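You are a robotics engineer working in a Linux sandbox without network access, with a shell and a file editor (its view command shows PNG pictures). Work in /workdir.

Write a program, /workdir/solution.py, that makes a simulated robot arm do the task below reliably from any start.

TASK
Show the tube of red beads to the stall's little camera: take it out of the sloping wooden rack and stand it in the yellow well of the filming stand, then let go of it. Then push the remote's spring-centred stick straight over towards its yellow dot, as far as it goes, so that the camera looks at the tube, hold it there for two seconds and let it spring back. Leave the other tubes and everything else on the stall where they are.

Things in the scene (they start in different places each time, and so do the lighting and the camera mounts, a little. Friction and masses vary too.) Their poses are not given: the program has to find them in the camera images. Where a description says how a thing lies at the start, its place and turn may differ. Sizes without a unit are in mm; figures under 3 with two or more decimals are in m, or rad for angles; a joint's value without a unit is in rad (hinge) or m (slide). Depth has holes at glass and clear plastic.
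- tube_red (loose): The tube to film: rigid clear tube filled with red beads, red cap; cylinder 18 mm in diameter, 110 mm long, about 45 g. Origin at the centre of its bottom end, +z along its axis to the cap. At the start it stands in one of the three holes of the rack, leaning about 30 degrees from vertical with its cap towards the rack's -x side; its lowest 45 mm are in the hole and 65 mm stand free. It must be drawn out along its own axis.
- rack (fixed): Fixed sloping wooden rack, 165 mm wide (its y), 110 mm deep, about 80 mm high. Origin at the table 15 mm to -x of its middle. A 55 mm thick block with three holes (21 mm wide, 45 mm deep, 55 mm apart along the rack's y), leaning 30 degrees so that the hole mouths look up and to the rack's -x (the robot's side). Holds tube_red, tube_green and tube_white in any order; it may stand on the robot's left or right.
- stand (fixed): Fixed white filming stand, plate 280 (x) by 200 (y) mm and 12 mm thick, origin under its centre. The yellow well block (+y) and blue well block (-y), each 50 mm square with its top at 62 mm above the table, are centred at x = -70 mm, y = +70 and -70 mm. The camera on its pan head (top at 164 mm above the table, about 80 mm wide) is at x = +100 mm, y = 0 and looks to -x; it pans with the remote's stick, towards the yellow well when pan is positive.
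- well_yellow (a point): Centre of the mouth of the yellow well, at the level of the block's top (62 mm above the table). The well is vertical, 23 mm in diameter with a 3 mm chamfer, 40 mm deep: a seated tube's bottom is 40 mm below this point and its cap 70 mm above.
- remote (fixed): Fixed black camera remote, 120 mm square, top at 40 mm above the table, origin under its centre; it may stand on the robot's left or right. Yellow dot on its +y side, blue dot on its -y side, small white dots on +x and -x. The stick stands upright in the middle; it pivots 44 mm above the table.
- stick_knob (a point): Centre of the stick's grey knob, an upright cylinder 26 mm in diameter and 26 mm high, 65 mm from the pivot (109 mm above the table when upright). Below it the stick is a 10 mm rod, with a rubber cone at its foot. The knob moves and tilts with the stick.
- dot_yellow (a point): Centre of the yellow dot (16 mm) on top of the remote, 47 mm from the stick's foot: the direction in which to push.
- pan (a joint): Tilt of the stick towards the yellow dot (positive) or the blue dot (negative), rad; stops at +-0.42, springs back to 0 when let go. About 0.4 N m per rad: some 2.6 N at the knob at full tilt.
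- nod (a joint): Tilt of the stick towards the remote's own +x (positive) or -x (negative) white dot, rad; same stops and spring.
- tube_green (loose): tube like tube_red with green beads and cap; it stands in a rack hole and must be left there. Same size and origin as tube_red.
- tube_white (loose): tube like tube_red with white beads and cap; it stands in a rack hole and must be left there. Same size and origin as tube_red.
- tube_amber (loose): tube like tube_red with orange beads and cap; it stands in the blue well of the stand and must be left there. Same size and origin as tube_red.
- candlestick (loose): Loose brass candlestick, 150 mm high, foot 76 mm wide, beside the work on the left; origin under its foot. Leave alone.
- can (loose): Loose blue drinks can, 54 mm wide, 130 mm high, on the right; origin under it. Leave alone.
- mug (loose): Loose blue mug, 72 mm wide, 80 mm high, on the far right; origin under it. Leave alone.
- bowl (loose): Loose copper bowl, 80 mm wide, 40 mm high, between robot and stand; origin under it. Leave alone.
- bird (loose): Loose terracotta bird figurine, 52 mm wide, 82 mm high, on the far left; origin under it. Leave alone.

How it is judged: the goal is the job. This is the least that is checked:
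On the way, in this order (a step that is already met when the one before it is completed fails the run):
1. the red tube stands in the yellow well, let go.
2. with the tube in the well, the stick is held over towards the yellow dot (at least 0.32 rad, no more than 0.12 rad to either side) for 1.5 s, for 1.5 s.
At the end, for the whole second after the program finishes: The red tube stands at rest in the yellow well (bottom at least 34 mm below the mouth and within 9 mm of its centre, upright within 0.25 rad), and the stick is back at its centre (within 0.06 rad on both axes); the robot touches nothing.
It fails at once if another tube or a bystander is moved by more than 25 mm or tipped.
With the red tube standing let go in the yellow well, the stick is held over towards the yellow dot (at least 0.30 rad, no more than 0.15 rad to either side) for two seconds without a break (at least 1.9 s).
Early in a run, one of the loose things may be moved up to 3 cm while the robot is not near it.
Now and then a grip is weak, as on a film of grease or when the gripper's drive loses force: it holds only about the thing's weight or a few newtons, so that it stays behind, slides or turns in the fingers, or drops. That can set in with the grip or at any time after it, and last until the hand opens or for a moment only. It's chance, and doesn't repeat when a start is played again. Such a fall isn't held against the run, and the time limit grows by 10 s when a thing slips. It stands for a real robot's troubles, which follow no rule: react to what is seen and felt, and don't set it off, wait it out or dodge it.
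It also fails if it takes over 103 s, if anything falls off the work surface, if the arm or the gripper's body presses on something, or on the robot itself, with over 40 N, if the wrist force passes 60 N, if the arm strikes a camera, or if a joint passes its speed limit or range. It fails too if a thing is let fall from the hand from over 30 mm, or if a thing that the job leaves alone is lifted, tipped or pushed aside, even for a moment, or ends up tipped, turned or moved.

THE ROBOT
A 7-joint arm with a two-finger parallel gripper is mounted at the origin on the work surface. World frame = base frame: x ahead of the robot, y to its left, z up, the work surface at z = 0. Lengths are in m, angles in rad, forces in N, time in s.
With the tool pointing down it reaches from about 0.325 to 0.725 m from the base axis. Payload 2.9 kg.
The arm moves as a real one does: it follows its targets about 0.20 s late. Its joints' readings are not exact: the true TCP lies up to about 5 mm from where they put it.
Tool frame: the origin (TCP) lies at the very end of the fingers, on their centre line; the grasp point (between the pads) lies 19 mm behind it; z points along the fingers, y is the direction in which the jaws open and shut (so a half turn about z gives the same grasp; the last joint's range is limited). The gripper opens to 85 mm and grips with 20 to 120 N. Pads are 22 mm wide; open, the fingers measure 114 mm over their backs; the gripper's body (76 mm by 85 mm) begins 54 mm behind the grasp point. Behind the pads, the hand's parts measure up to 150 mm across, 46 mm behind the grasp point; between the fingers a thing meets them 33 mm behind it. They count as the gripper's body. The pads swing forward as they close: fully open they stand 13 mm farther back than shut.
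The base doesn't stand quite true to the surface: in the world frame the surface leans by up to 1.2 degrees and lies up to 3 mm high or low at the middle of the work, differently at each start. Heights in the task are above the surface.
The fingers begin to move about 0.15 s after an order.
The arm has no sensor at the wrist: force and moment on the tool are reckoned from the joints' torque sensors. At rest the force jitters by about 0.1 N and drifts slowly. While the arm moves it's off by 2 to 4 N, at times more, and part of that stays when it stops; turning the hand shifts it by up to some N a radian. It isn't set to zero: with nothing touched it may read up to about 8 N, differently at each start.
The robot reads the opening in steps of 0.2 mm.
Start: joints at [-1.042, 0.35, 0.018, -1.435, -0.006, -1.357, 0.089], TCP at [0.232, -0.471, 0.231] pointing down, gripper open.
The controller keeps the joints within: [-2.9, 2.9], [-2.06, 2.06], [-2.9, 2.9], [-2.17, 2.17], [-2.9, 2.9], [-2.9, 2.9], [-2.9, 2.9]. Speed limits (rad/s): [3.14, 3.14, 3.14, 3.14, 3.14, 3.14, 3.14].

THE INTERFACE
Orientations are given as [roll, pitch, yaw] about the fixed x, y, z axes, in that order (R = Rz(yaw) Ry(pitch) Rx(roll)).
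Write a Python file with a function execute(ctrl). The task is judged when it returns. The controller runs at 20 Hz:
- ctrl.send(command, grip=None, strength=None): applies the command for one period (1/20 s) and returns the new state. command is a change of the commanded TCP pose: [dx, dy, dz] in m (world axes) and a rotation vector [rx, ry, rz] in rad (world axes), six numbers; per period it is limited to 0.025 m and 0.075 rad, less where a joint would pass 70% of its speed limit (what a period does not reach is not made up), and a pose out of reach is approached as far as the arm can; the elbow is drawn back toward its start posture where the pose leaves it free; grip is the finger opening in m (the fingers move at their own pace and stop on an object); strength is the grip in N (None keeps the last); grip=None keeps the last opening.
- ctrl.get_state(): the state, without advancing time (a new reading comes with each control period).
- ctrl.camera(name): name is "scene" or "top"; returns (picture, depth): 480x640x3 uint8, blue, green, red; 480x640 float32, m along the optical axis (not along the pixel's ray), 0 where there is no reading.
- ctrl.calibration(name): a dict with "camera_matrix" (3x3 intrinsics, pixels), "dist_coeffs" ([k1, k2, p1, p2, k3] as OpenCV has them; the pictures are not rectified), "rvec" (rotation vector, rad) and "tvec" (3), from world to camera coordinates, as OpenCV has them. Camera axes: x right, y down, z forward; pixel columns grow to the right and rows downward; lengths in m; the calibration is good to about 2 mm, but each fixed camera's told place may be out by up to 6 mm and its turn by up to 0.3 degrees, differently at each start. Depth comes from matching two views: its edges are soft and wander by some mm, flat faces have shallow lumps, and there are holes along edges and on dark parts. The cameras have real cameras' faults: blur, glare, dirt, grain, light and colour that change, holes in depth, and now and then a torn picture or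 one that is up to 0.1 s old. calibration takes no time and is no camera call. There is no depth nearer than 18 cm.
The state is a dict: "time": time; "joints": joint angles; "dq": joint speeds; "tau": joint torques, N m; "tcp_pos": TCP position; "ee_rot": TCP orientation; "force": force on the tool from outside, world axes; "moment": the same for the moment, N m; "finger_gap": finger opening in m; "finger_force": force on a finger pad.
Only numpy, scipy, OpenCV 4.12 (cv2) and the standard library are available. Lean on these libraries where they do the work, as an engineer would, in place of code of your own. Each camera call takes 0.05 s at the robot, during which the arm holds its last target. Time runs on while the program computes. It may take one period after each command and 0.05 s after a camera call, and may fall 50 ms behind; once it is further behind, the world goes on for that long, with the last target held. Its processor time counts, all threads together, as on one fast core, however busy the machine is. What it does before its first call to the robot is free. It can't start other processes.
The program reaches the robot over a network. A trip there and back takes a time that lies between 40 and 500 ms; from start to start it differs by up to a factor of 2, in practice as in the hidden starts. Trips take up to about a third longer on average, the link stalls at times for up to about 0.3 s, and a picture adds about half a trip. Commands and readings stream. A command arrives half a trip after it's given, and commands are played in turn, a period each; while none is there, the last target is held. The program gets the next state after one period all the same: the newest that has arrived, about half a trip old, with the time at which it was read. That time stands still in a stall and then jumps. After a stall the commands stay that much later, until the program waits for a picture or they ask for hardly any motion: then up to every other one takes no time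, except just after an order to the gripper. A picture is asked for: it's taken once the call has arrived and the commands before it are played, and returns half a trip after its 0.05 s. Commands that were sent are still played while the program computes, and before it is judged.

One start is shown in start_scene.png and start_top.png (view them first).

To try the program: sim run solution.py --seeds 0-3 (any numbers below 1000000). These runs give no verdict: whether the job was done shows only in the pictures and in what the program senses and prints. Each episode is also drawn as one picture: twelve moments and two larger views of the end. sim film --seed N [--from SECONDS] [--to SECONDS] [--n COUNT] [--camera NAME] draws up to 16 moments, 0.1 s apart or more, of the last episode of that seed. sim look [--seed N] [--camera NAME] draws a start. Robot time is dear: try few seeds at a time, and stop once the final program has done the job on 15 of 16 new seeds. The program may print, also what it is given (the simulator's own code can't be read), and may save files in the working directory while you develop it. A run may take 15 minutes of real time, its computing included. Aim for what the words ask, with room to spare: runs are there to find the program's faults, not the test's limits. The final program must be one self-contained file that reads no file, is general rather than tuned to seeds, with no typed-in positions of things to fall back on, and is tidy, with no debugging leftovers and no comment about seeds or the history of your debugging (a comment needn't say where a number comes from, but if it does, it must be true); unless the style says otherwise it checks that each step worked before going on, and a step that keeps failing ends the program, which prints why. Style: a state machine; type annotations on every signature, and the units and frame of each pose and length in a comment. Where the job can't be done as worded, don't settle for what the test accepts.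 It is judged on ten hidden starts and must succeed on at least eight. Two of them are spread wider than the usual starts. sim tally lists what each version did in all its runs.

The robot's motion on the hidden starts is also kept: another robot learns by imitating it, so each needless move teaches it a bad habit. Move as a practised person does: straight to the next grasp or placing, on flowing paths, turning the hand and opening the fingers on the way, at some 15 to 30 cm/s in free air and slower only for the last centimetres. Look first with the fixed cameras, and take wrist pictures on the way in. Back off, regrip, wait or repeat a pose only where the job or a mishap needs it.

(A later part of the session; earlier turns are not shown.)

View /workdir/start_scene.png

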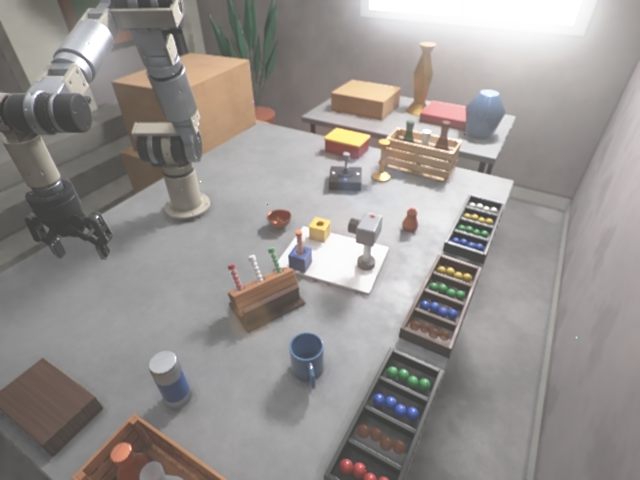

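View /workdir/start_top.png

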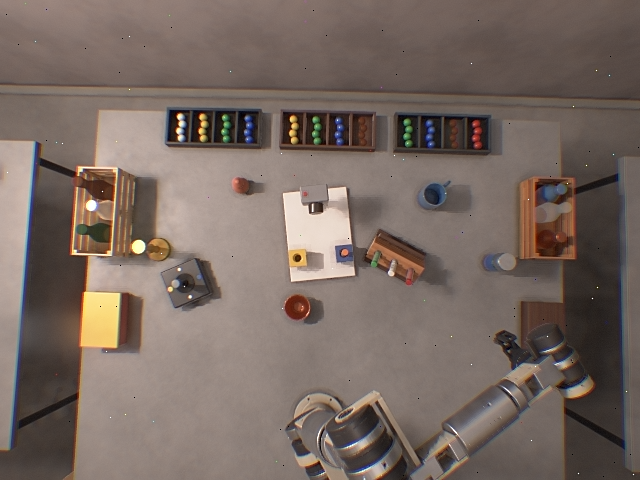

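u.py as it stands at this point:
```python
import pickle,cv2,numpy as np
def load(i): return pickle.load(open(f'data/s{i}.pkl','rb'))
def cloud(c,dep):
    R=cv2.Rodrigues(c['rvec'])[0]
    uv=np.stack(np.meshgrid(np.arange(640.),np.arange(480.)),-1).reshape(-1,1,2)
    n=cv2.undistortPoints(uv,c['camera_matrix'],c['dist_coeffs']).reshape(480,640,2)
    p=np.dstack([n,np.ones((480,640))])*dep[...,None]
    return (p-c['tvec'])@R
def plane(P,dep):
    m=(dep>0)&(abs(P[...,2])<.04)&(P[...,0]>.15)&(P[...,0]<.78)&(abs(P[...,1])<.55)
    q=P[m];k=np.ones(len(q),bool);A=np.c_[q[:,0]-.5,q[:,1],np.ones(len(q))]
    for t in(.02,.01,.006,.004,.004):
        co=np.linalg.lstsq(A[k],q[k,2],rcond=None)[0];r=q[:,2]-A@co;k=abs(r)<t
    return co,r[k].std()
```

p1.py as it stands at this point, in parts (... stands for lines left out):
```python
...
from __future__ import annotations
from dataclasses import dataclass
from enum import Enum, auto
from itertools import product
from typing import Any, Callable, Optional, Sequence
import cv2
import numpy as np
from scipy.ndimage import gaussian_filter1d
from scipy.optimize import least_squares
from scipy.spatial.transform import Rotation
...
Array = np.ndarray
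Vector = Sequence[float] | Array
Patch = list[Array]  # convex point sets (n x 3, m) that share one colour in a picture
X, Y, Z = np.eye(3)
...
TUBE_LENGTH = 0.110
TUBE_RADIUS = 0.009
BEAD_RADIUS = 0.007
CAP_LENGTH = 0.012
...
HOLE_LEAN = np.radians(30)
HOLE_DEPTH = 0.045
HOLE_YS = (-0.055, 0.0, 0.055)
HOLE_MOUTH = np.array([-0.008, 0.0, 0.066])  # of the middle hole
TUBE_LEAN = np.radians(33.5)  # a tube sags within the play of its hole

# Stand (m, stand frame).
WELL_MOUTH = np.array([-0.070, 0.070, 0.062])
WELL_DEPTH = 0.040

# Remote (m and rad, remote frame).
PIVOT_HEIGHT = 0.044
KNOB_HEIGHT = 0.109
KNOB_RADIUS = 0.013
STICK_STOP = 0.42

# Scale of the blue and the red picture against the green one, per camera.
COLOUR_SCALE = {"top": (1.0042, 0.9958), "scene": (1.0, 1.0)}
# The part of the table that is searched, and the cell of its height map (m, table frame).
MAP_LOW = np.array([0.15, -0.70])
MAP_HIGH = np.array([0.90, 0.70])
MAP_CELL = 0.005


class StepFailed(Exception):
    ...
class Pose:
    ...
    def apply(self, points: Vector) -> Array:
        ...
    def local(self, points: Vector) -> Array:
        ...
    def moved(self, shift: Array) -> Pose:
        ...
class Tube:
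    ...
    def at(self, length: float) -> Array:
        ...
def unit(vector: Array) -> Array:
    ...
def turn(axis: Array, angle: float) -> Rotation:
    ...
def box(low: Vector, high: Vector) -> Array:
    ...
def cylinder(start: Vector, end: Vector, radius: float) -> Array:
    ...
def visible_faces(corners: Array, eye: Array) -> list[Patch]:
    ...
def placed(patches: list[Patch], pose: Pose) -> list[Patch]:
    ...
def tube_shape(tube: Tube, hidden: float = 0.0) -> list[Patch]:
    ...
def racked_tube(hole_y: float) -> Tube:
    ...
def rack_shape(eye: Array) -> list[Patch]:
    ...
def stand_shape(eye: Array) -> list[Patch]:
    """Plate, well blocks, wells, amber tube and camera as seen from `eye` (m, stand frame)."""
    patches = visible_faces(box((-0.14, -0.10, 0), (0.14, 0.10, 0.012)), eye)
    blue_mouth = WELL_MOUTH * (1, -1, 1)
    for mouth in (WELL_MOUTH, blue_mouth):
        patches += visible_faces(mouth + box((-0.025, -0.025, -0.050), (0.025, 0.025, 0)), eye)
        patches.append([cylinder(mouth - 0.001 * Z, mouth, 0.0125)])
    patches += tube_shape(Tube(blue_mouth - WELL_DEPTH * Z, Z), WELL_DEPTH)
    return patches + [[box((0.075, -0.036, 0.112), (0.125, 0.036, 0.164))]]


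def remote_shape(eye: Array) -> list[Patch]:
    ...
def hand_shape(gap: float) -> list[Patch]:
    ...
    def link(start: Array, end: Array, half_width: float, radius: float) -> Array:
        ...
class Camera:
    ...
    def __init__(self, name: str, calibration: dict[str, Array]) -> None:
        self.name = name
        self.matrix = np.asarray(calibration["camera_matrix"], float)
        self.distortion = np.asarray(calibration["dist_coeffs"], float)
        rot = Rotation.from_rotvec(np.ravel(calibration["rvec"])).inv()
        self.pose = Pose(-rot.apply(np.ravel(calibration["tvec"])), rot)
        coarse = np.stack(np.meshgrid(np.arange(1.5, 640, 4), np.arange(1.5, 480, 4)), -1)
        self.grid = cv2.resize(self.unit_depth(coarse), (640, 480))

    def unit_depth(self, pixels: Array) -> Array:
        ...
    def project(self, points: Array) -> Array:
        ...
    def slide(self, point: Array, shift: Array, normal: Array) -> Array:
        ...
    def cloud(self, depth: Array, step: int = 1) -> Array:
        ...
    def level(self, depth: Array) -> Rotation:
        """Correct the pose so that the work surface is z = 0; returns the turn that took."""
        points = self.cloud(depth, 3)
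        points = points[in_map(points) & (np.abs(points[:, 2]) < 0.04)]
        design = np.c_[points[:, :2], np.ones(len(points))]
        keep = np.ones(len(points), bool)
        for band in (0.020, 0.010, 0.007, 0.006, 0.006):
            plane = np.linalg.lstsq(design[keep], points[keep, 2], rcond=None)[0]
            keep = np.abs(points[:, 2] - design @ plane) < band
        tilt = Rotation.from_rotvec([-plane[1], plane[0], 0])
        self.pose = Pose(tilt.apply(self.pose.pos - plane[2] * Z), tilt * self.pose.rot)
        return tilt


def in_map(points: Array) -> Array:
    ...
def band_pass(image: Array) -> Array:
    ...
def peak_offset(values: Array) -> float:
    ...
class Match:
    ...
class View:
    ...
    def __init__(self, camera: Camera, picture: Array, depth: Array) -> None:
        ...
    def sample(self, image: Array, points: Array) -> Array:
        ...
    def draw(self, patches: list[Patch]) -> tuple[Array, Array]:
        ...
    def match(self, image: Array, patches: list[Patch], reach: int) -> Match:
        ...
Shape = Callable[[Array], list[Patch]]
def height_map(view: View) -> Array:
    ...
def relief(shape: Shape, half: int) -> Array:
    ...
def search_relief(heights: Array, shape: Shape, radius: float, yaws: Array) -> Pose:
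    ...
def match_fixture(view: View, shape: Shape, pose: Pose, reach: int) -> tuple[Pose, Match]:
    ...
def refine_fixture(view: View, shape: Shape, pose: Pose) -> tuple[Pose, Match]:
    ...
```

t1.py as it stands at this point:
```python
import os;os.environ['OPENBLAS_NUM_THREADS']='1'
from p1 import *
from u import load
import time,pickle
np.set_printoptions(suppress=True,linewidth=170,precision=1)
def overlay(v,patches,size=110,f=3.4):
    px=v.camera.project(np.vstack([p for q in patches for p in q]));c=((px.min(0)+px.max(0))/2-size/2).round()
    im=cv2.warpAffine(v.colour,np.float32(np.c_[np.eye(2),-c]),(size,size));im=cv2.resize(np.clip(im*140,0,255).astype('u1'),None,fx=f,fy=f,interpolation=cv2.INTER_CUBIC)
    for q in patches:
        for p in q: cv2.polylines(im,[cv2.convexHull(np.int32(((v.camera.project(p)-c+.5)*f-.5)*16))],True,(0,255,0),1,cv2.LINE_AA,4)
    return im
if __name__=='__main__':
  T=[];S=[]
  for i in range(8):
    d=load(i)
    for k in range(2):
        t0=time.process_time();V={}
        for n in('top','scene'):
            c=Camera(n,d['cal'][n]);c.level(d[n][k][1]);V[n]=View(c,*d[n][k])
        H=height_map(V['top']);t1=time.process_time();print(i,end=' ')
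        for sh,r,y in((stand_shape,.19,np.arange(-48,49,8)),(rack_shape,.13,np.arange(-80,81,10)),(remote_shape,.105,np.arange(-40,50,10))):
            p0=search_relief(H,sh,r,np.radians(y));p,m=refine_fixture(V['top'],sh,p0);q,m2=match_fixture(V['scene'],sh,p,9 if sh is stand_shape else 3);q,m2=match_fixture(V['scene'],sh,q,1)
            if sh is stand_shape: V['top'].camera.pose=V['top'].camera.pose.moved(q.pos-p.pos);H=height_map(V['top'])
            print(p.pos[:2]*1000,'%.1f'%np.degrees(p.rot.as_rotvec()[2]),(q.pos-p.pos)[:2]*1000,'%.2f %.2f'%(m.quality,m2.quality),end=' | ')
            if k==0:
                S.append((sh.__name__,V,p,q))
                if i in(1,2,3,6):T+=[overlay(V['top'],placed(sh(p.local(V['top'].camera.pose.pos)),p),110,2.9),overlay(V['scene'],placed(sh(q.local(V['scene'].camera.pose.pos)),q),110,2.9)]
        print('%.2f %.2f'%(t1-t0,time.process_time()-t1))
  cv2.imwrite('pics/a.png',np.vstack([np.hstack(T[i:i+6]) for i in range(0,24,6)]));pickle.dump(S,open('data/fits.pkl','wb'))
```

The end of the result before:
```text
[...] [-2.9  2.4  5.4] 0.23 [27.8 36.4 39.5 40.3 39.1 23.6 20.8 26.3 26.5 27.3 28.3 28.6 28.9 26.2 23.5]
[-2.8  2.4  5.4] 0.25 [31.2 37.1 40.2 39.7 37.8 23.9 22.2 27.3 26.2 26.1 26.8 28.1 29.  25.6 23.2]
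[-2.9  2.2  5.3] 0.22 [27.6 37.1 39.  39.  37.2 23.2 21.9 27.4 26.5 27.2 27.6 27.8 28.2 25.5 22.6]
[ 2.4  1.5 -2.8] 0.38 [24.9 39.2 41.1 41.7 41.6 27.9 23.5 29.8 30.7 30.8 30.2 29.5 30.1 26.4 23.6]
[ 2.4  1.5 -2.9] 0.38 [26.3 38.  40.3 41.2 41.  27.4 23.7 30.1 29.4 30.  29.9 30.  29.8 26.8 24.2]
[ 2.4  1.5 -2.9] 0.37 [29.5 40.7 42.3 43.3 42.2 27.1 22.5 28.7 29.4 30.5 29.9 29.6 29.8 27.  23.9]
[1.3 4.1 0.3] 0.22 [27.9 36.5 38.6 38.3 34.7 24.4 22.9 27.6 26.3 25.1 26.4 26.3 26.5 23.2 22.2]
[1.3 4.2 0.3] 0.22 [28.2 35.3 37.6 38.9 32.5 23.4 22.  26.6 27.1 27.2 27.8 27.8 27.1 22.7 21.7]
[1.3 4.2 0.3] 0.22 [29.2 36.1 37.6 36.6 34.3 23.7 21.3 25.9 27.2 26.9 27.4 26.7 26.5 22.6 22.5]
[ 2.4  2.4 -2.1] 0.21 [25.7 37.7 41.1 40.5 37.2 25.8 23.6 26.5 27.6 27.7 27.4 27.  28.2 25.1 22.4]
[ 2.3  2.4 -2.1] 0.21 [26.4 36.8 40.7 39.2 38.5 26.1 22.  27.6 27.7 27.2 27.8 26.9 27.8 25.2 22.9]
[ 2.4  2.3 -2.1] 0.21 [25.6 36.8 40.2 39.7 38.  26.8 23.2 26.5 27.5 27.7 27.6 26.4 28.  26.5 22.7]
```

```bash
cd /workdir; cat > t4.py <<'E'
from t1 import *
d=pickle.load(open('data/hand.pkl','rb'));c=Camera('top',d['cal']['top']);D=load(0)
S=[(View(c,*D['top'][0]),D['st'])]+[(View(c,*s['top']),s['st']) for s in d['shots'][4:]];T=[]
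for v,st in S:
    P=Pose(st['tcp_pos'],Rotation.from_euler('xyz',st['ee_rot']))
    m=v.match(np.minimum(v.grey,1),placed(hand_shape(st['finger_gap']),P),5);mid=P.apply(-.09*Z)
    sl=c.slide(mid,m.shift,Z);print(P.pos*1000,sl*1000,round(m.quality,2));T.append(overlay(v,placed(hand_shape(st['finger_gap']),P.moved(sl)),70,3.9))
c=Camera('scene',d['cal']['scene']);U=[]
for s in d['shots'][3:]:
    st=s['st'];P=Pose(st['tcp_pos'],Rotation.from_euler('xyz',st['ee_rot']));m=P.apply(-.17*Z);u,v=c.project(m).astype(int);z=c.pose.local(m)[2]
    a=s['scene'][1][v-35:v+35,u-35:u+35];im=cv2.applyColorMap(np.clip((a-z+.08)/.16*255,0,255).astype('u1'),cv2.COLORMAP_TURBO);im[a==0]=0;U.append(cv2.resize(im,T[0].shape[:2],interpolation=0))
cv2.imwrite('pics/a.png',np.vstack([np.hstack(T),np.hstack(U)]))
E
python3 t4.py
```

View /workdir/pics/a.png

```text
[ 236.1 -466.4  228.3] [5.1 2.1 0. ] 0.2
[ 395.4 -204.3  173.3] [4.9 4.  0. ] 0.17
[465.9  25.5 192.9] [5.9 4.  0. ] 0.17
[464.9  25.2 192.8] [5.1 5.  0. ] 0.25
[375.8 295.1 172.7] [2.8 6.5 0. ] 0.37
[375.4 294.6 172.5] [2.1 4.8 0. ] 0.44
[375.9 295.5 172.9] [2.7 6.8 0. ] 0.41
```

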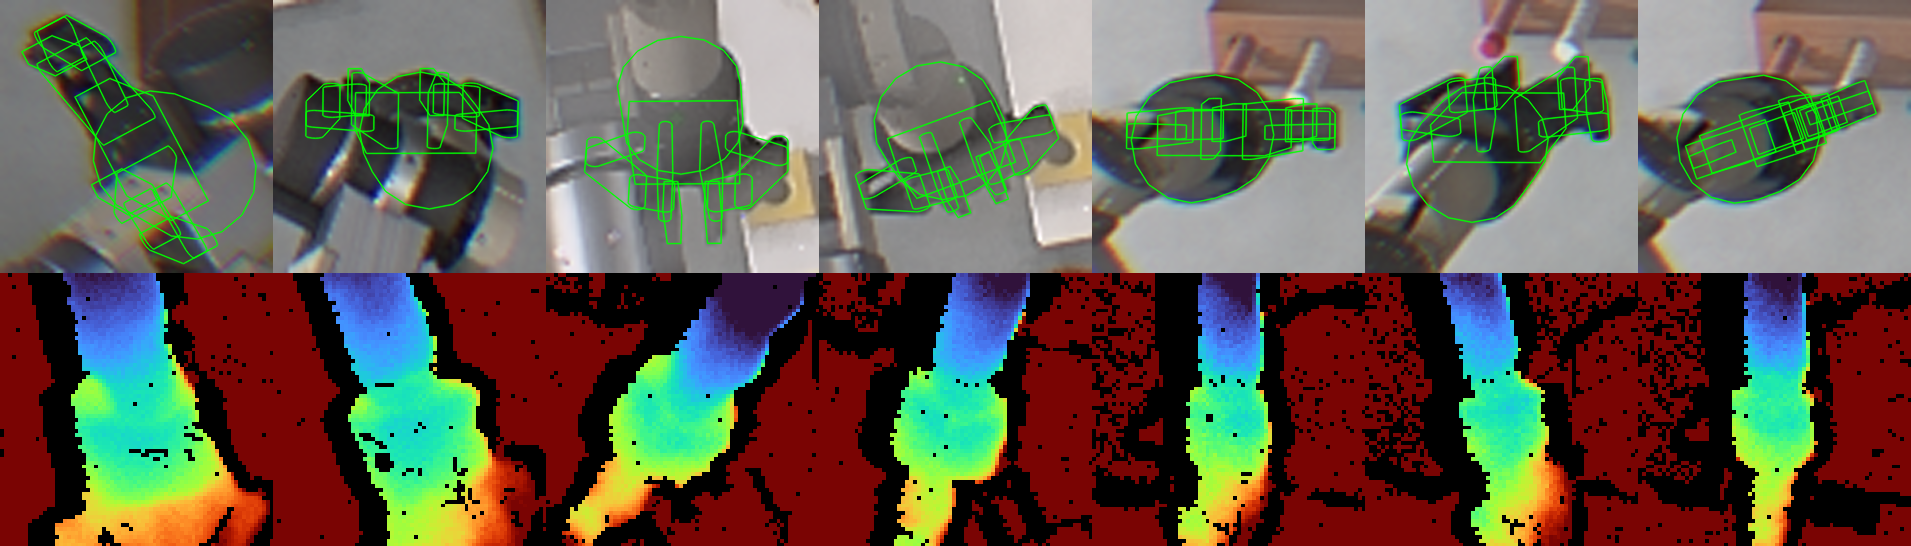

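```bash
cd /workdir; python3 - <<'E'
s=open('p1.py').read()
s=s.replace('''# Scale of the blue''','''# Robot (m, N, s; lengths along the links or the tool's axes).
PERIOD = 0.05
SHOULDER_HEIGHT = 0.228
UPPER_ARM = 0.424
FOREARM = 0.385
WRIST_TO_TCP = 0.313
WRIST_REACH = (0.42, 0.76)  # comfortable distances from shoulder to wrist
PAD_CENTRE = 0.019  # behind the TCP
PAD_HALF_WIDTH = 0.011
TIP_THICKNESS = 0.008
OPEN_GAP = 0.038  # clears the red tube and passes between its neighbours
GRIP_FORCE = 50.0
HOLD_AT = 0.097  # where the pads take the tube, from its bottom
FREE_SPEED = 0.28  # m/s
TURN_SPEED = 1.0  # rad/s

# Scale of the blue''')
open('p1.py','w').write(s)
E
cat > p2.py <<'E'


def find_fixture(top: View, heights: Array, shape: Shape, radius: float, yaws_deg: range) -> Pose:
    """A fixture's pose (table frame) as the top camera sees it; `radius` (m) bounds its size."""
    pose, match = refine_fixture(top, shape, search_relief(heights, shape, radius, np.radians(yaws_deg)))
    if match.quality < 0.25:
        raise StepFailed(f"nothing in the top picture fits {shape.__name__}")
    return pose


def face_yellow_dot(views: Sequence[View], remote: Pose) -> Pose:
    """The quarter turn of the square remote (table frame) whose +y has the yellow dot and -y the blue."""
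    def evidence(pose: Pose) -> float:
        dots = pose.apply([(0, 0.048, 0.041), (0, -0.048, 0.041)])
        return sum(float(view.sample(view.yellowness, dots) @ (1, -1)) for view in views)

    best = max((Pose(remote.pos, turn(Z, k * np.pi / 2) * remote.rot) for k in range(4)), key=evidence)
    if evidence(best) < 0.15:
        raise StepFailed("the remote's yellow dot is not visible")
    return best


@dataclass(frozen=True)
class Stall:
    """What the first look found; poses and heights (m) are in the table frame."""
    stand: Pose
    remote: Pose
    racked: Tube  # the red tube in its hole
    heights: Array  # height map without the red tube
    top: View
    scene: View

    @property
    def seated(self) -> Tube:
        """A tube that stands in the yellow well."""
        return Tube(self.stand.apply(WELL_MOUTH - WELL_DEPTH * Z), Z)

    def height_under(self, points: Array) -> Array:
        """Height (m) of whatever lies under each point (m, table frame)."""
        cells = np.round((points[..., :2] - MAP_LOW) / MAP_CELL).astype(int)
        cells = np.clip(cells, 0, np.array(self.heights.shape) - 1)
        return self.heights[cells[..., 0], cells[..., 1]]


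def survey_stall(top: View, scene: View) -> Stall:
    """Find the fixtures from above, then place them as the scene camera, which guides the hand, sees them."""
    stand_above = find_fixture(top, height_map(top), stand_shape, 0.19, range(-56, 57, 8))
    stand, match = match_fixture(scene, stand_shape, stand_above, 10)
    if match.quality < 0.35:
        raise StepFailed("the two cameras disagree about the stand")
    top.camera.pose = top.camera.pose.moved(stand.pos - stand_above.pos)
    heights = height_map(top)
    rack = find_fixture(top, heights, rack_shape, 0.13, range(-90, 91, 10))
    remote = find_fixture(top, heights, remote_shape, 0.105, range(-40, 50, 10))
    rack = match_fixture(scene, rack_shape, rack, 4)[0]
    remote = face_yellow_dot((top, scene), match_fixture(scene, remote_shape, remote, 3)[0])
    tubes = [Tube(rack.apply(tube.bottom), rack.rot.apply(tube.axis)) for tube in map(racked_tube, HOLE_YS)]
    racked = max(tubes, key=lambda tube: tube_redness(top, tube) + 0.5 * tube_redness(scene, tube))
    if max(tube_redness(top, racked), tube_redness(scene, racked)) < RED_ENOUGH:
        raise StepFailed("no red tube is in the rack")
    ends = [np.round((racked.at(s)[:2] - MAP_LOW) / MAP_CELL).astype(int)[::-1] for s in (HOLE_DEPTH, TUBE_LENGTH)]
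    own = cv2.line(np.zeros(heights.shape, np.uint8), *ends, 1, 8) > 0
    heights[own] = np.minimum(heights[own], HOLE_MOUTH[2])
    return Stall(stand, remote, racked, heights, top, scene)


# ---------------------------------------------------------------- finding the hand and the red tube

def locate_hand(view: View, tool: Pose, gap: float) -> Array:
    """How far (m, table frame) the hand really is from `tool`: across the view by outline, along it by depth."""
    camera, middle = view.camera, tool.apply(-0.07 * Z)
    sight = unit(middle - camera.pose.pos)
    match = view.match(np.minimum(view.grey, 1), placed(hand_shape(gap), tool), 9)
    shift = camera.slide(middle, match.shift, sight)
    # Depth is compared with the near sides of two cylinders: the gripper's body and the wrist.
    points = tool.moved(shift).local(camera.cloud(view.depth))
    facing = unit(tool.local(camera.pose.pos) * (1, 1, 0))
    ahead, aside, along = points @ facing, points @ np.cross(Z, facing), points[:, 2]
    radius = np.select([np.abs(along + 0.148) < 0.013, np.abs(along + 0.238) < 0.028], [0.0372, 0.0263], np.nan)
    bulge = (np.hypot(ahead, aside) - radius)[(np.abs(aside) < 0.016) & (ahead > 0)]
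    bulge = bulge[np.abs(bulge) < 0.02]
    if match.quality < 0.08 or np.linalg.norm(shift) > 0.025:
        raise StepFailed("the hand cannot be made out in the picture")
    if len(bulge) < 20:
        return shift
    return shift + 0.85 * sight * np.median(bulge) / min(sight @ tool.rot.apply(facing), -0.5)


def tube_redness(view: View, tube: Tube, upto: float = TUBE_LENGTH - 0.005) -> float:
    """Redness along a tube (table frame), from just above its hole to `upto` (m) from its bottom."""
    points = np.array([tube.at(s) for s in np.linspace(HOLE_DEPTH + 0.007, upto, 12)])
    return float(np.median(view.sample(cv2.dilate(cv2.blur(view.redness, (3, 3)), np.ones((3, 3))), points)))


def new_redness(view: View, before: View) -> Array:
    """Redness that was not there in the earlier picture."""
    old = cv2.dilate(cv2.blur(before.redness, (3, 3)), np.ones((3, 3)))
    return np.maximum(cv2.blur(view.redness, (3, 3)) - 1.2 * old, 0)


def tube_misfit(view: View, before: View, near: Tube, cover: Optional[list[Patch]] = None) -> Callable[[Tube], Array]:
    """Residuals between a tube close to `near` and the picture's redness outside `cover` (all table frame)."""
    camera = view.camera
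    ends = np.int32(camera.project(np.array([near.bottom, near.at(TUBE_LENGTH)])))
    region = cv2.line(np.zeros(view.grey.shape, np.uint8), *ends, 1, 17)
    if cover:
        masks, corner = view.draw(cover)
        hidden = cv2.warpAffine(masks[0], np.float32(np.c_[np.eye(2), corner]), (640, 480))
        region[cv2.dilate(hidden, np.ones((3, 3))) > 0] = 0
    rows, cols = np.nonzero(region)
    pixels, seen = np.c_[cols, rows], view.redness[rows, cols]
    behind = np.minimum(cv2.blur(before.redness, (3, 3)), cv2.blur(view.redness, (3, 3)))[rows, cols]
    radius = BEAD_RADIUS * camera.matrix[0, 0] / camera.pose.local(near.bottom)[2]  # pixels

    def residuals(tube: Tube) -> Array:
        low, high = camera.project(np.array([tube.at(0.009), tube.at(TUBE_LENGTH - 0.005)]))
        along = np.clip((pixels - low) @ (high - low) / ((high - low) @ (high - low) + 1e-9), 0, 1)
        distance = np.linalg.norm(pixels - low - along[:, None] * (high - low), axis=1)
        share = 0.5 + 0.5 * np.tanh((radius - distance) / 1.2)
        rest = seen - (1 - share) * behind
        return rest - share * max(share @ rest / (share @ share + 1e-9), 0)

    return residuals


def locate_held_tube(view: View, stall: Stall, tool: Pose, held: Tube) -> Tube:
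    """The tube between the pads (tool frame), which may have slid or turned from `held` (tool frame)."""
    def in_tool(change: Vector) -> Tube:  # slide along and across the tube (m), turn about the pads (rad)
        axis = turn(Y, change[2]).apply(held.axis)
        return Tube(held.at(HOLD_AT) + (change[0] - HOLD_AT) * axis + change[1] * np.cross(Y, axis), axis)

    def in_table(change: Vector) -> Tube:
        tube = in_tool(change)
        return Tube(tool.apply(tube.bottom), tool.rot.apply(tube.axis))

    fresh = new_redness(view, stall.scene)
    trials = list(product([0.0], (-0.006, 0.0, 0.006), np.arange(-1.2, 1.21, 0.06)))
    lines = np.array([[tube.at(s) for s in np.linspace(0.01, 0.07, 12)] for tube in map(in_table, trials)])
    scores = view.sample(fresh, lines.reshape(-1, 3)).reshape(len(trials), -1).mean(1)
    if scores.max() < RED_ENOUGH / 3:
        raise StepFailed("the tube cannot be seen in the hand")
    start = trials[int(scores.argmax())]
    misfit = tube_misfit(view, stall.scene, in_table(start), placed(hand_shape(2 * TUBE_RADIUS), tool))
    start = min(((slide, *start[1:]) for slide in np.arange(-0.03, 0.031, 0.006)),
                key=lambda change: np.square(misfit(in_table(change))).sum())
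    fit = least_squares(lambda change: np.r_[misfit(in_table(change)), change * (3, 10, 0.1)], start,
                        x_scale=(0.003, 0.003, 0.05), max_nfev=15)
    return in_tool(fit.x)


def locate_fallen_tube(top: View, scene: View, stall: Stall) -> Tube:
    """Where the red tube lies (table frame) after leaving the hand."""
    fresh = new_redness(top, stall.top)
    points = top.camera.pose.apply(top.camera.grid * top.camera.pose.pos[2])
    fresh *= in_map(points.reshape(-1, 3)).reshape(fresh.shape)
    count, labels = cv2.connectedComponents(np.uint8(fresh > RED_ENOUGH * 0.7))
    mass = np.bincount(labels.ravel(), fresh.ravel())[1:]
    if count < 2 or mass.max() < 30 * RED_ENOUGH:
        raise StepFailed("the red tube is nowhere to be seen")
    rays = top.camera.pose.rot.apply(top.camera.grid[labels == mass.argmax() + 1])
    eye, height = top.camera.pose.pos, TUBE_RADIUS
    for _ in range(3):
        points = eye + rays * (height - eye[2]) / rays[:, 2:]
        height = TUBE_RADIUS + float(np.median(stall.height_under(points)))
    middle = points.mean(0)
    along = np.linalg.svd(points - middle, full_matrices=False)[2][0]

    def lying(change: Vector) -> Tube:  # shift of the middle (m), turn and rise of the axis (rad)
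        axis = unit(along + change[3] * np.cross(Z, along) + change[4] * Z)
        return Tube(middle + change[:3] - TUBE_LENGTH / 2 * axis, axis)

    misfits = [tube_misfit(now, before, lying(np.zeros(5))) for now, before in ((top, stall.top), (scene, stall.scene))]
    fit = least_squares(lambda c: np.r_[misfits[0](lying(c)), 0.5 * misfits[1](lying(c)), c * (1, 1, 10, 0.1, 0.3)],
                        np.zeros(5), x_scale=(0.003, 0.003, 0.003, 0.05, 0.05), max_nfev=20)
    change = fit.x
    for floor in (0.0, PLATE_HEIGHT):
        if abs(change[4]) < 0.09 and abs(middle[2] + change[2] - floor - TUBE_RADIUS) < PLATE_HEIGHT / 2:
            change[2], change[4] = floor + TUBE_RADIUS - middle[2], 0.0
    tube = lying(change)
    # The cap is a deeper red than the beads behind their clear wall.
    ends = np.array([tube.at(0.006), tube.at(TUBE_LENGTH - 0.006)])
    low, high = top.sample(cv2.blur(top.redness, (5, 5)), ends)
    return tube if high > low else Tube(tube.at(TUBE_LENGTH), -tube.axis)


# ---------------------------------------------------------------- planning

def tool_rotation(jaws: Array, fingers: Array) -> Rotation:
    """The tool's orientation from its unit y and z axes (table frame)."""
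    return Rotation.from_matrix(np.column_stack([np.cross(jaws, fingers), jaws, fingers]))


def tool_angles(rot: Rotation) -> Array:
    """Yaw, pitch and roll (rad) from pointing straight down; blending these never winds up the last joint."""
    return (rot * turn(X, np.pi)).as_euler("ZYX")


def from_tool_angles(angles: Array) -> Rotation:
    return Rotation.from_euler("ZYX", angles) * turn(X, np.pi)


def strain(tool: Pose) -> float:
    """How awkward a tool pose (table frame) is for the arm: 0 if easy, about 1 at its limits."""
    wrist = tool.apply(-WRIST_TO_TCP * Z) - SHOULDER_HEIGHT * Z
    distance, outward = np.linalg.norm(wrist), unit(wrist * (1, 1, 0))
    reach = max(WRIST_REACH[0] - distance, distance - WRIST_REACH[1], 0) / 0.035
    twist = max(abs(np.arctan2(wrist[1], wrist[0]) - tool_angles(tool.rot)[0]) - 2.0, 0) / 0.5
    corner = np.arccos(np.clip((FOREARM ** 2 + distance ** 2 - UPPER_ARM ** 2) / (2 * FOREARM * distance), -1, 1))
    slope = np.arcsin(wrist[2] / distance) - corner
    bend = np.arccos((np.cos(slope) * outward + np.sin(slope) * Z) @ tool.rot.apply(Z))
    straight = max(0.6 - bend, 0) / 0.3  # a straight wrist is singular
    return float(reach ** 2 + twist ** 2 + straight ** 2)


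def hand_points(gap: float) -> Array:
    """Points (m, tool frame) on the outside of the hand and wrist, with the fingers `gap` (m) apart."""
    return np.vstack([*hand_shape(gap)[0], cylinder(-0.20 * Z, -0.26 * Z, 0.03)])


def clearance(stall: Stall, points: Array) -> float:
    """Least height (m) of the points (table frame) over the things on the stall."""
    return float((points[:, 2] - stall.height_under(points)).min())


def holding(tube: Tube, tool: Pose) -> Tube:
    """A tube from the table frame into the frame of `tool`."""
    return Tube(tool.local(tube.bottom), tool.rot.inv().apply(tube.axis))


def plan_grasp(stall: Stall, tube: Tube, now: Pose) -> Pose:
    """A tool pose (table frame) that takes the tube near its cap with the jaws level.

    The hand shares the tube's lean between here and the well, as far as reach and neighbours allow.
    """
    lean, level = np.arccos(tube.axis[2]), unit(np.cross(Z, tube.axis))
    body = hand_points(OPEN_GAP + 0.004)
    options = []
    for side, share, hold_at in product((1, -1), np.linspace(0, 0.6, 7), (HOLD_AT, HOLD_AT - 0.015)):
        tilt = share * lean
        rot = tool_rotation(side * level, turn(level, tilt).apply(-Z))
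        spot = tube.at(hold_at)
        floor = min(spot[2], tube.bottom[2] + 0.003) - TUBE_RADIUS
        depth = min(PAD_CENTRE, (spot[2] - floor - 0.002 - PAD_HALF_WIDTH * np.sin(tilt)) / np.cos(tilt))
        tool = Pose(spot + rot.apply(depth * Z), rot)
        room = clearance(stall, tool.apply(body))
        trouble = strain(tool) + (min(room + 0.004, 0) / 0.010) ** 2
        effort = 0.05 * abs(tool_angles(rot)[0] - tool_angles(now.rot)[0]) + (tilt - 0.4 * lean) ** 2
        options.append((trouble + effort + 20 * (HOLD_AT - hold_at), trouble, tool))
    _, trouble, tool = min(options, key=lambda option: option[0])
    if trouble > 2:
        raise StepFailed("the tube is where the hand cannot take it without touching other things")
    return tool


def upright(held: Tube, rot: Rotation, bottom: Array) -> Pose:
    """The tool pose nearest to `rot` that stands `held` (tool frame) on `bottom` (m, table frame)."""
    rot = Rotation.align_vectors([Z], [rot.apply(held.axis)])[0] * rot
    return Pose(bottom - rot.apply(held.bottom), rot)


def plan_seating(stall: Stall, held: Tube, now: Pose) -> Pose:
    """A tool pose (table frame) that seats `held` (tool frame) in the well, side on to the scene camera."""
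    bottom = stall.seated.bottom
    sight = unit((bottom - stall.scene.camera.pose.pos) * (1, 1, 0))
    nearest, body = upright(held, now.rot, bottom).rot, hand_points(OPEN_GAP + 0.02)

    def cost(tool: Pose) -> float:
        crowding = (min(clearance(stall, tool.apply(body)) - 0.02, 0) / 0.015) ** 2
        edge_on = 4 * max(0.8 - abs(tool.rot.apply(Y) @ sight), 0) ** 2
        return strain(tool) + crowding + edge_on + 0.1 * abs(tool_angles(tool.rot)[0] - tool_angles(now.rot)[0])

    rots = (turn(Z, yaw) * nearest for yaw in np.radians(range(-180, 180, 10)))
    return min((Pose(bottom - rot.apply(held.bottom), rot) for rot in rots), key=cost)


def plan_arc(stall: Stall, start: Pose, goal: Pose, body: Array) -> list[Leg]:
    """The lowest arch between tool poses (table frame) that keeps `body` (m, tool frame) clear of the stall."""
    t = np.linspace(0, 1, 31)[1:, None]
    blend = t * t * (3 - 2 * t)
    rots = from_tool_angles((1 - blend) * tool_angles(start.rot) + blend * tool_angles(goal.rot))
    line = (1 - blend) * start.pos + blend * goal.pos
    points = line[:, None] + body @ rots.as_matrix().transpose(0, 2, 1)
    under = np.max([stall.height_under(points + 0.012 * side) for side in (X, -X, Y, -Y, Z)], axis=0)
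    span = np.linalg.norm((goal.pos - start.pos)[:2])
    away = span * np.minimum(blend, 1 - blend)[:, 0]  # from the nearer end
    lacking = np.minimum(away, 0.045) - (points[..., 2] - under).min(1)
    arch = 4 * t[:, 0] * (1 - t[:, 0])
    rise = min(np.max(lacking[away > 0.02] / arch[away > 0.02], initial=0.06 * span), 0.16)
    return [(Pose(pos + rise * share * Z, rot), FREE_SPEED) for pos, share, rot in zip(line, arch, rots)]


# ---------------------------------------------------------------- the arm

class Arm:
    """Streams tool poses, given in the table frame, to the controller."""

    def __init__(self, ctrl: Any) -> None:
        self.ctrl = ctrl
        self.state: dict[str, Any] = ctrl.get_state()
        self.world = Pose(np.zeros(3), Rotation.identity())  # the world frame in the table frame
        self.commanded = self.reading()  # world frame
        self.grip: Optional[float] = None  # ordered opening (m)

    def reading(self) -> Pose:
        """The tool's pose by the joints' readings (world frame)."""
        return Pose(np.array(self.state["tcp_pos"]), Rotation.from_euler("xyz", self.state["ee_rot"]))

    @property
    def tool(self) -> Pose:
        """The tool's measured pose (table frame)."""
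        return Pose(self.world.apply(self.reading().pos), self.world.rot * self.reading().rot)

    @property
    def target(self) -> Pose:
        """The tool's commanded pose (table frame)."""
        return Pose(self.world.apply(self.commanded.pos), self.world.rot * self.commanded.rot)

    @property
    def force(self) -> Array:
        """Force on the tool (N, table frame), with an unknown offset."""
        return self.world.rot.apply(np.array(self.state["force"]))

    @property
    def gap(self) -> float:
        """Finger opening (m)."""
        return float(self.state["finger_gap"])

    def empty(self) -> bool:
        """Whether the fingers have closed further than the tube allows."""
        return self.gap < 1.3 * TUBE_RADIUS

    def step(self, tool: Pose) -> None:
        """Command a tool pose (table frame) for one period."""
        goal = Pose(self.world.local(tool.pos), self.world.rot.inv() * tool.rot)
        change = np.r_[goal.pos - self.commanded.pos, (goal.rot * self.commanded.rot.inv()).as_rotvec()]
        self.state = self.ctrl.send(change, self.grip, GRIP_FORCE)
        self.commanded = goal

    def wait(self, seconds: float, until: Callable[[], bool] = lambda: False) -> bool:
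        """Hold the target for `seconds`; returns True early once `until` is met."""
        for _ in range(round(seconds / PERIOD)):
            self.step(self.target)
            if until():
                return True
        return False

    def settle(self) -> None:
        """Let the lagging arm catch up with its target."""
        self.wait(0.15)
        self.wait(0.8, lambda: np.abs(self.state["dq"]).max() < 0.04)

    def follow(self, legs: Sequence[Leg], stop: Callable[[], bool] = lambda: False) -> bool:
        """Flow through the legs with rounded corners and soft ends; returns False if `stop` cut it short."""
        poses = [self.target] + [pose for pose, _ in legs]
        knots = np.array([np.r_[pose.pos, tool_angles(pose.rot)] for pose in poses])
        spans = np.linalg.norm(np.diff(knots, axis=0).reshape(-1, 2, 3), axis=2)
        durations = np.maximum(spans[:, 0] / [speed for _, speed in legs], spans[:, 1] / TURN_SPEED)
        times = np.r_[0, np.cumsum(durations + 1e-6)]
        ticks = np.arange(-4 * PERIOD, times[-1] + 6 * PERIOD, PERIOD)
        path = np.column_stack([np.interp(ticks, times, column) for column in knots.T])
        for point in gaussian_filter1d(path, 2.2, axis=0, mode="nearest", radius=5):
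            self.step(Pose(point[:3], from_tool_angles(point[3:])))
            if stop():
                return False
        return True

    def resisted(self, direction: Array, limit: float) -> Callable[[], bool]:
        """A test for `limit` (N) more force against `direction` (table frame) than there is now."""
        rest = self.force
        return lambda: (rest - self.force) @ direction > limit


# ---------------------------------------------------------------- the job

class State(Enum):
    SURVEY = auto()
    REACH = auto()
    GRASP = auto()
    CARRY = auto()
    AIM = auto()
    INSERT = auto()
    RELEASE = auto()
    RECOVER = auto()
    REACH_STICK = auto()
    PUSH_STICK = auto()
    CHECK = auto()
    DONE = auto()


class Job:
    """The state machine. Each state's method returns the next state or raises StepFailed."""

    MAX_FAILURES = 4  # of any one state

    stall: Stall
    tube: Tube  # the red tube where it is to be picked up (table frame)
    held: Tube  # the red tube in the hand (tool frame)
    grasp_pose: Pose  # of the tool (table frame)
    seat_pose: Pose  # of the tool with the tube seated (table frame)
    lookout: Pose  # a tool pose that leaves both cameras a clear view (table frame)

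    def __init__(self, ctrl: Any) -> None:
        self.ctrl = ctrl
        self.cameras = {name: Camera(name, ctrl.calibration(name)) for name in ("top", "scene")}
        self.arm = Arm(ctrl)
        # For each state: its method, and the state to go to if it fails.
        self.steps: dict[State, tuple[Callable[[], State], State]] = {
            State.SURVEY: (self.survey, State.SURVEY),
            State.REACH: (self.reach, State.RECOVER),
            State.GRASP: (self.grasp, State.RECOVER),
            State.CARRY: (self.carry, State.RECOVER),
            State.AIM: (self.aim, State.AIM),
            State.INSERT: (self.insert, State.AIM),
            State.RELEASE: (self.release, State.RELEASE),
            State.RECOVER: (self.recover, State.RECOVER),
            State.REACH_STICK: (self.reach_stick, State.RECOVER),
            State.PUSH_STICK: (self.push_stick, State.REACH_STICK),
            State.CHECK: (self.check, State.CHECK),
        }

    def run(self) -> None:
        state, failures = State.SURVEY, dict.fromkeys(State, 0)
        while state is not State.DONE:
            action, fallback = self.steps[state]
            try:
                state = action()
            except StepFailed as reason:
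                failures[state] += 1
                if failures[state] == self.MAX_FAILURES:
                    print(f"Giving up, {state.name} keeps failing: {reason}.")
                    return
                print(f"{state.name} failed: {reason}.")
                state = fallback
        print("Done: the red tube stands in the yellow well and has been shown to the camera.")

    def look(self, name: str) -> View:
        return View(self.cameras[name], *self.ctrl.camera(name))

    def sight_hand(self) -> View:
        """With the hand free and still, make the arm's idea of where it is agree with the scene camera."""
        arm = self.arm
        arm.settle()
        for _ in range(3):
            view = self.look("scene")
            arm.state = self.ctrl.get_state()
            arm.commanded = arm.reading()
            shift = locate_hand(view, arm.tool, arm.gap)
            if shift is not None:
                arm.world = arm.world.moved(shift)
                return view
        raise StepFailed("the hand cannot be made out in the picture")

    def survey(self) -> State:
        """Find everything with the two fixed cameras."""
        top, scene = self.look("top"), self.look("scene")
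        tilts = []
        for view in (top, scene):
            view.camera.pose = view.camera.told
            tilts.append(view.camera.level(view.depth))
        self.stall = survey_stall(top, scene)
        tilt, middle = Rotation.concatenate(tilts).mean(), self.stall.stand.pos
        self.arm.world = Pose(middle - tilt.apply(middle), tilt)
        self.tube, self.lookout = self.stall.racked, self.arm.target
        return State.REACH

    def reach(self) -> State:
        """Fly to just above the tube, setting the fingers on the way."""
        arm = self.arm
        self.grasp_pose = plan_grasp(self.stall, self.tube, arm.target)
        above = self.grasp_pose.moved(self.grasp_pose.rot.apply(-0.055 * Z))
        arm.grip = OPEN_GAP
        arm.follow(plan_arc(self.stall, arm.target, above, hand_points(max(arm.gap, OPEN_GAP))))
        view = self.sight_hand()
        if self.tube is self.stall.racked and tube_redness(view, self.tube) < 0.4 * tube_redness(self.stall.scene, self.tube):
            raise StepFailed("the red tube is no longer where it was seen")
        return State.GRASP

    def grasp(self) -> State:
        """Slide the fingers down beside the tube and close them."""
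        arm, above = self.arm, self.arm.target
        forward = self.grasp_pose.rot.apply(Z)
        legs = [(self.grasp_pose.moved(-0.04 * forward), 0.08), (self.grasp_pose, 0.07)]
        if not arm.follow(legs, arm.resisted(forward, 10.0)):
            arm.follow([(above, 0.10)])
            raise StepFailed("the fingers met something on the way to the tube")
        arm.grip = 0.0
        closed = arm.wait(2.0, lambda: arm.empty() or arm.gap < 0.023 and arm.state["finger_force"] > GRIP_FORCE / 4)
        if not closed or arm.empty():
            arm.grip = OPEN_GAP
            arm.wait(1.5, lambda: arm.gap > OPEN_GAP - 0.008)
            arm.follow([(above, 0.10)])
            raise StepFailed("the fingers have no firm hold of the tube")
        self.held = holding(self.tube, self.grasp_pose)
        return State.CARRY

    def carry(self) -> State:
        """Draw the tube out along its axis (or lift it, if it lies loose) and swing it upright over the well."""
        arm = self.arm
        out = self.tube.axis if self.tube is self.stall.racked else Z
        free = self.grasp_pose.moved(0.085 * out)
        self.seat_pose = plan_seating(self.stall, self.held, free)
        body = np.vstack([hand_points(2 * TUBE_RADIUS), cylinder(self.held.bottom, self.held.at(0.04), TUBE_RADIUS)])
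        legs = [(self.grasp_pose.moved(HOLE_DEPTH * out), 0.07), (free, 0.15)]
        legs += plan_arc(self.stall, free, self.seat_pose.moved((WELL_DEPTH + 0.035) * Z), body)
        if not arm.follow(legs, arm.empty):
            raise StepFailed("the tube slipped out of the fingers")
        return State.AIM

    def aim(self) -> State:
        """See how the tube really sits in the hand; if it has turned much, right it and look again."""
        arm = self.arm
        view = self.sight_hand()
        if arm.empty():
            return State.RECOVER
        expected, self.held = self.held, locate_held_tube(view, self.stall, arm.tool, self.held)
        self.seat_pose = upright(self.held, arm.target.rot, self.stall.seated.bottom)
        if self.held.axis @ expected.axis < np.cos(0.2):
            self.seat_pose = plan_seating(self.stall, self.held, arm.target)
            arm.follow([(self.seat_pose.moved((WELL_DEPTH + 0.035) * Z), 0.15)], arm.empty)
            raise StepFailed("the tube has turned in the fingers")
        return State.INSERT

    def insert(self) -> State:
        """Lower the tube to the floor of the well, and see that it is in before letting go."""
        arm, seat = self.arm, self.seat_pose
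        blocked = arm.resisted(-Z, 8.0)
        legs = [(seat.moved((WELL_DEPTH + 0.015) * Z), 0.08), (seat.moved((WELL_DEPTH + 0.004) * Z), 0.05),
                (seat.moved((WELL_DEPTH - 0.010) * Z), 0.025), (seat.moved(0.002 * Z), 0.05)]
        arm.follow(legs, lambda: blocked() or arm.empty())
        if arm.empty():
            arm.follow([(seat.moved(0.07 * Z), 0.12)])
            return State.RECOVER
        if arm.target.pos[2] - seat.pos[2] < 0.008:
            arm.settle()
            view = self.look("scene")
            if tube_redness(view, self.stall.seated, HOLE_DEPTH + 0.025) > RED_ENOUGH:
                return State.RELEASE
        arm.follow([(seat.moved((WELL_DEPTH + 0.025) * Z), 0.10)])
        raise StepFailed("the tube did not go into the well")

    def release(self) -> State:
        """Let go of the tube."""
        arm = self.arm
        arm.grip = OPEN_GAP + 0.006
        if not arm.wait(1.5, lambda: arm.gap > 2 * TUBE_RADIUS + 0.006):
            raise StepFailed("the fingers do not open")
        return State.REACH_STICK

    def beside_stick(self, travel: float, height: float) -> Pose:
        """The tool pointing down at y = `travel`, z = `height` (m, remote frame), a finger's back to the dot."""
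        remote, yaw = self.stall.remote, tool_angles(self.arm.target.rot)[0]
        poses = [Pose(remote.apply((0, travel, height)), remote.rot * tool_rotation(side * Y, -Z)) for side in (1, -1)]
        return min(poses, key=lambda pose: strain(pose) + 0.1 * abs(tool_angles(pose.rot)[0] - yaw))

    def reach_stick(self) -> State:
        """Lift off the tube and fly to the stick's blue side, shutting the fingers on the way."""
        arm, seated = self.arm, self.stall.seated
        cap = seated.at(TUBE_LENGTH)
        clear = arm.target.moved(max(cap[2] + 0.025 - arm.target.pos[2], 0) * Z)
        above = self.beside_stick(PUSH_START, KNOB_HEIGHT + 0.04)

        def shut_when_clear() -> bool:
            if np.linalg.norm(arm.tool.pos - cap) > 0.06:
                arm.grip = 0.0
            return False

        arm.follow([(clear, 0.15)] + plan_arc(self.stall, clear, above, hand_points(OPEN_GAP)), shut_when_clear)
        arm.grip = 0.0
        arm.wait(1.5, lambda: arm.gap < 0.002)
        if tube_redness(self.sight_hand(), seated) < RED_ENOUGH:
            raise StepFailed("the red tube is not standing in the well")
        return State.PUSH_STICK

    def push_stick(self) -> State:
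        """Push the knob until its stop is felt, hold it there, and ease off."""
        arm, toward = self.arm, self.stall.remote.rot.apply(Y)
        height = KNOB_HEIGHT - 0.002
        # The TCP's travel (m, remote y) at which the fingertip has the stick on its stop.
        full = (height - PIVOT_HEIGHT) * np.tan(STICK_STOP) - KNOB_RADIUS / np.cos(STICK_STOP) - TIP_THICKNESS
        bumped, loaded, at_stop = arm.resisted(-Z, 12.0), arm.resisted(toward, 2.0), arm.resisted(toward, 7.0)
        legs = [(self.beside_stick(PUSH_START, height + 0.025), 0.10), (self.beside_stick(PUSH_START, height), 0.10),
                (self.beside_stick(full - 0.002, height), 0.05)]
        held = False
        if arm.follow(legs, bumped):
            arm.follow([(self.beside_stick(full + 0.008, height), 0.006)], at_stop)
            held = not arm.wait(HOLD_TIME, lambda: not loaded())
        arm.follow([(self.beside_stick(PUSH_START + 0.005, height + 0.003), 0.07),
                    (self.beside_stick(PUSH_START, KNOB_HEIGHT + 0.07), 0.18)])
        if not held:
            raise StepFailed("the stick was not felt against its stop throughout")
        return State.CHECK

    def check(self) -> State:
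        """See that the stick has sprung back and the tube still stands in the well."""
        self.arm.settle()
        view = self.look("scene")
        points = self.stall.remote.local(view.camera.cloud(view.depth)) - KNOB_HEIGHT * Z
        knob = points[np.all(np.abs(points) < (0.03, 0.045, 0.018), axis=1)]
        if len(knob) == 0 or abs(np.median(knob[:, 1]) + 0.005) > 0.015:
            raise StepFailed("the stick is not seen back at its centre")
        if tube_redness(view, self.stall.seated) < RED_ENOUGH:
            raise StepFailed("the red tube is not standing in the well")
        return State.DONE


def execute(ctrl: Any) -> None:
    Job(ctrl).run()
E
python3 - <<'E'
s=open('p1.py').read()+open('p2.py').read()
s=s.replace("WELL_DEPTH = 0.040\n","WELL_DEPTH = 0.040\nPLATE_HEIGHT = 0.012\n").replace("(0.14, 0.10, 0.012)","(0.14, 0.10, PLATE_HEIGHT)")
s=s.replace("STICK_STOP = 0.42\n","STICK_STOP = 0.42\nPUSH_START = -0.034  # the TCP's y before the push, clear of the knob\nHOLD_TIME = 2.2  # s\n")
s=s.replace("# The part of the table that is searched","RED_ENOUGH = 0.07  # least View.redness of the red tube\n# The part of the table that is searched")
s=s.replace("        self.pose = Pose(-rot.apply(np.ravel(calibration[\"tvec\"])), rot)\n","        self.told = Pose(-rot.apply(np.ravel(calibration[\"tvec\"])), rot)  # world frame\n        self.pose = self.told\n")
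s=s.replace("        points = self.cloud(depth, 3)\n","        self.pose = self.told\n        points = self.cloud(depth, 3)\n")
s=s.replace("""        tilts = []
        for view in (top, scene):
            view.camera.pose = view.camera.told
            tilts.append(view.camera.level(view.depth))
""","        tilts = [view.camera.level(view.depth) for view in (top, scene)]\n")
s=s.replace("gap: float) -> Array:\n    \"\"\"How far","gap: float) -> Optional[Array]:\n    \"\"\"How far").replace("""> 0.025:
        raise StepFailed("the hand cannot be made out in the picture")""","> 0.025:\n        return None")
s=s.replace("def unit(","Leg = tuple[Pose, float]  # a tool pose (table frame) and the speed (m/s) on the way to it\n\n\ndef unit(",1)
open('solution.py','w').write(s)
E
cat > dbg_tail.py <<'E'

import pickle as _pk, time as _tm
np.set_printoptions(suppress=True,precision=1,linewidth=170)
class _Spy:
    def __init__(s,c): s.c=c;s.log=[];s.shots=[];s.name='';s.job=None
    def send(s,cmd,g=None,st=None):
        g=_hook(s,g)
        r=s.c.send(cmd,g,st);s.log.append((s.name,s.job.arm.target.pos,s.job.arm.world.apply(r['tcp_pos']),g,r));return r
    def camera(s,n):
        r=s.c.camera(n);s.shots.append((s.name,n,r,s.c.get_state()));return r
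    def __getattr__(s,k): return getattr(s.c,k)
def _hook(s,g): return g
_lh,_lt,_tr,_lf=locate_hand,locate_held_tube,tube_redness,locate_fallen_tube
_ex=[]
def locate_hand(v,t,g):
    r=_lh(v,t,g);print('  hand',None if r is None else r*1000,'ang',np.degrees(tool_angles(t.rot)),'q%.2f'%v.match(np.minimum(v.grey,1),placed(hand_shape(g),t if r is None else t.moved(r)),1).quality);return r
def locate_held_tube(v,s,t,h):
    r=_lt(v,s,t,h);print('  held d',t.rot.apply(r.bottom-h.bottom)*1000,'turn %.1f'%np.degrees(np.arcsin(np.cross(h.axis,r.axis)[1])));_ex.append(v.camera.project(t.apply([r.bottom,r.at(.11)])));return r
def tube_redness(*a):
    r=_tr(*a);print('r%.2f'%r,end=' ');return r
def locate_fallen_tube(*a):
    r=_lf(*a);print('  fallen',r.bottom*1000,r.axis*100);return r
def execute(ctrl):
    s=_Spy(ctrl);j=s.job=Job(s)
    def wrap(k,f):
        def g():
            s.name=k.name;print('[%s %.1f]'%(k.name,ctrl.get_state()['time']),end=' ');return f()
        return g
    j.steps={k:(wrap(k,f),b) for k,(f,b) in j.steps.items()}
    try: j.run()
    finally:
        n='data/r%d.pkl'%_tm.time_ns();st=getattr(j,'stall',None)
        _pk.dump(dict(log=s.log,shots=s.shots,ex=_ex,cal={n:ctrl.calibration(n) for n in('top','scene')},remote=st and (st.remote.pos,st.remote.rot.as_matrix()),well=st and st.seated.bottom),open(n,'wb'));print('FILE',n)
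E
cat > go.sh <<'E'
#!/bin/bash
cd /workdir; cat solution.py dbg_tail.py $2 > dbg.py; sim run dbg.py --seeds $1 > out.txt 2>&1
awk '/^seed [0-9]+:/{s=$2;sub(":","",s)} /FILE/{system("mv "$NF" data/run"s".pkl")}' out.txt; grep -v '^ *FILE\|printed:' out.txt | sed 's/peaks (.*limit)//'
E
chmod +x go.sh
cat > t5.py <<'E'
import os;os.environ['OPENBLAS_NUM_THREADS']='1'
from solution import *
from u import load
import time
np.set_printoptions(suppress=True,linewidth=170,precision=1)
for i in range(8):
    d=load(i);t=time.process_time();V=[View(Camera(n,d['cal'][n]),*d[n][0]) for n in('top','scene')]
    for v in V:v.camera.level(v.depth)
    s=survey_stall(*V);now=Pose(d['st']['tcp_pos'],Rotation.from_euler('xyz',d['st']['ee_rot']));t1=time.process_time()
    g=plan_grasp(s,s.racked,now);h=holding(s.racked,g);t2=time.process_time();p=plan_seating(s,h,g)
    body = np.vstack([hand_points(.018), cylinder(h.bottom,h.at(0.04), TUBE_RADIUS)])
    a=plan_arc(s,g.moved(.085*s.racked.axis),p.moved(.075*Z),body);t3=time.process_time();b=plan_arc(s,now,g.moved(.055*Z),hand_points(.085))
    print(i,'%.2f %.2f'%tuple(tube_redness(v,s.racked) for v in V),g.pos*1000,np.degrees(tool_angles(g.rot)),'%.3f %.2f'%(clearance(s,g.apply(hand_points(.042))),strain(g)),np.degrees(tool_angles(p.rot)),'%.3f %.3f'%(max(x.pos[2] for x,_ in a),max(x.pos[2] for x,_ in b)),np.degrees(s.remote.rot.as_rotvec()[2]).round(),'t %.2f %.2f %.2f'%(t1-t,t2-t1,t3-t2))
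E
python3 t5.py
```

```text
0 0.25 0.18 [397.  351.5  91.7] [ -3.8 -13.4   0. ] 0.031 0.00 [-3.8 20.1  0. ] 0.212 0.253 16.0 t 0.67 0.01 0.01
1 0.22 0.24 [ 547.7 -263.2   91.7] [ 28.2 -13.4   0. ] 0.034 0.00 [28.2 20.1  0. ] 0.244 0.237 -7.0 t 0.65 0.01 0.01
2 0.27 0.20 [564.  336.   91.7] [ -8.3 -13.4   0. ] 0.026 0.00 [-8.3 20.1  0. ] 0.261 0.253 -31.0 t 0.61 0.01 0.01
3 0.22 0.27 [ 481.6 -344.7   91.7] [-15.2 -13.4   0. ] 0.023 0.00 [-15.2  20.1   0. ] 0.241 0.234 -23.0 t 0.56 0.01 0.01
4 0.30 0.19 [427.3 261.3  91.7] [-23.5 -13.4   0. ] 0.034 0.00 [-3.5 20.1 -0. ] 0.200 0.250 -23.0 t 0.63 0.01 0.02
5 0.14 0.31 [ 447.1 -461.5   91.7] [ -1.4 -13.4  -0. ] 0.026 0.00 [-1.4 20.1 -0. ] 0.286 0.233 -31.0 t 0.46 0.01 0.01
6 0.30 0.16 [412.2 408.   91.7] [-14.  -13.4   0. ] 0.033 0.00 [-4.  20.1  0. ] 0.214 0.258 -12.0 t 0.48 0.01 0.01
7 0.31 0.18 [ 380.5 -162.5   91.3] [-14.   -6.7   0. ] 0.035 0.01 [-14.   26.8   0. ] 0.191 0.234 22.0 t 0.45 0.01 0.01
```

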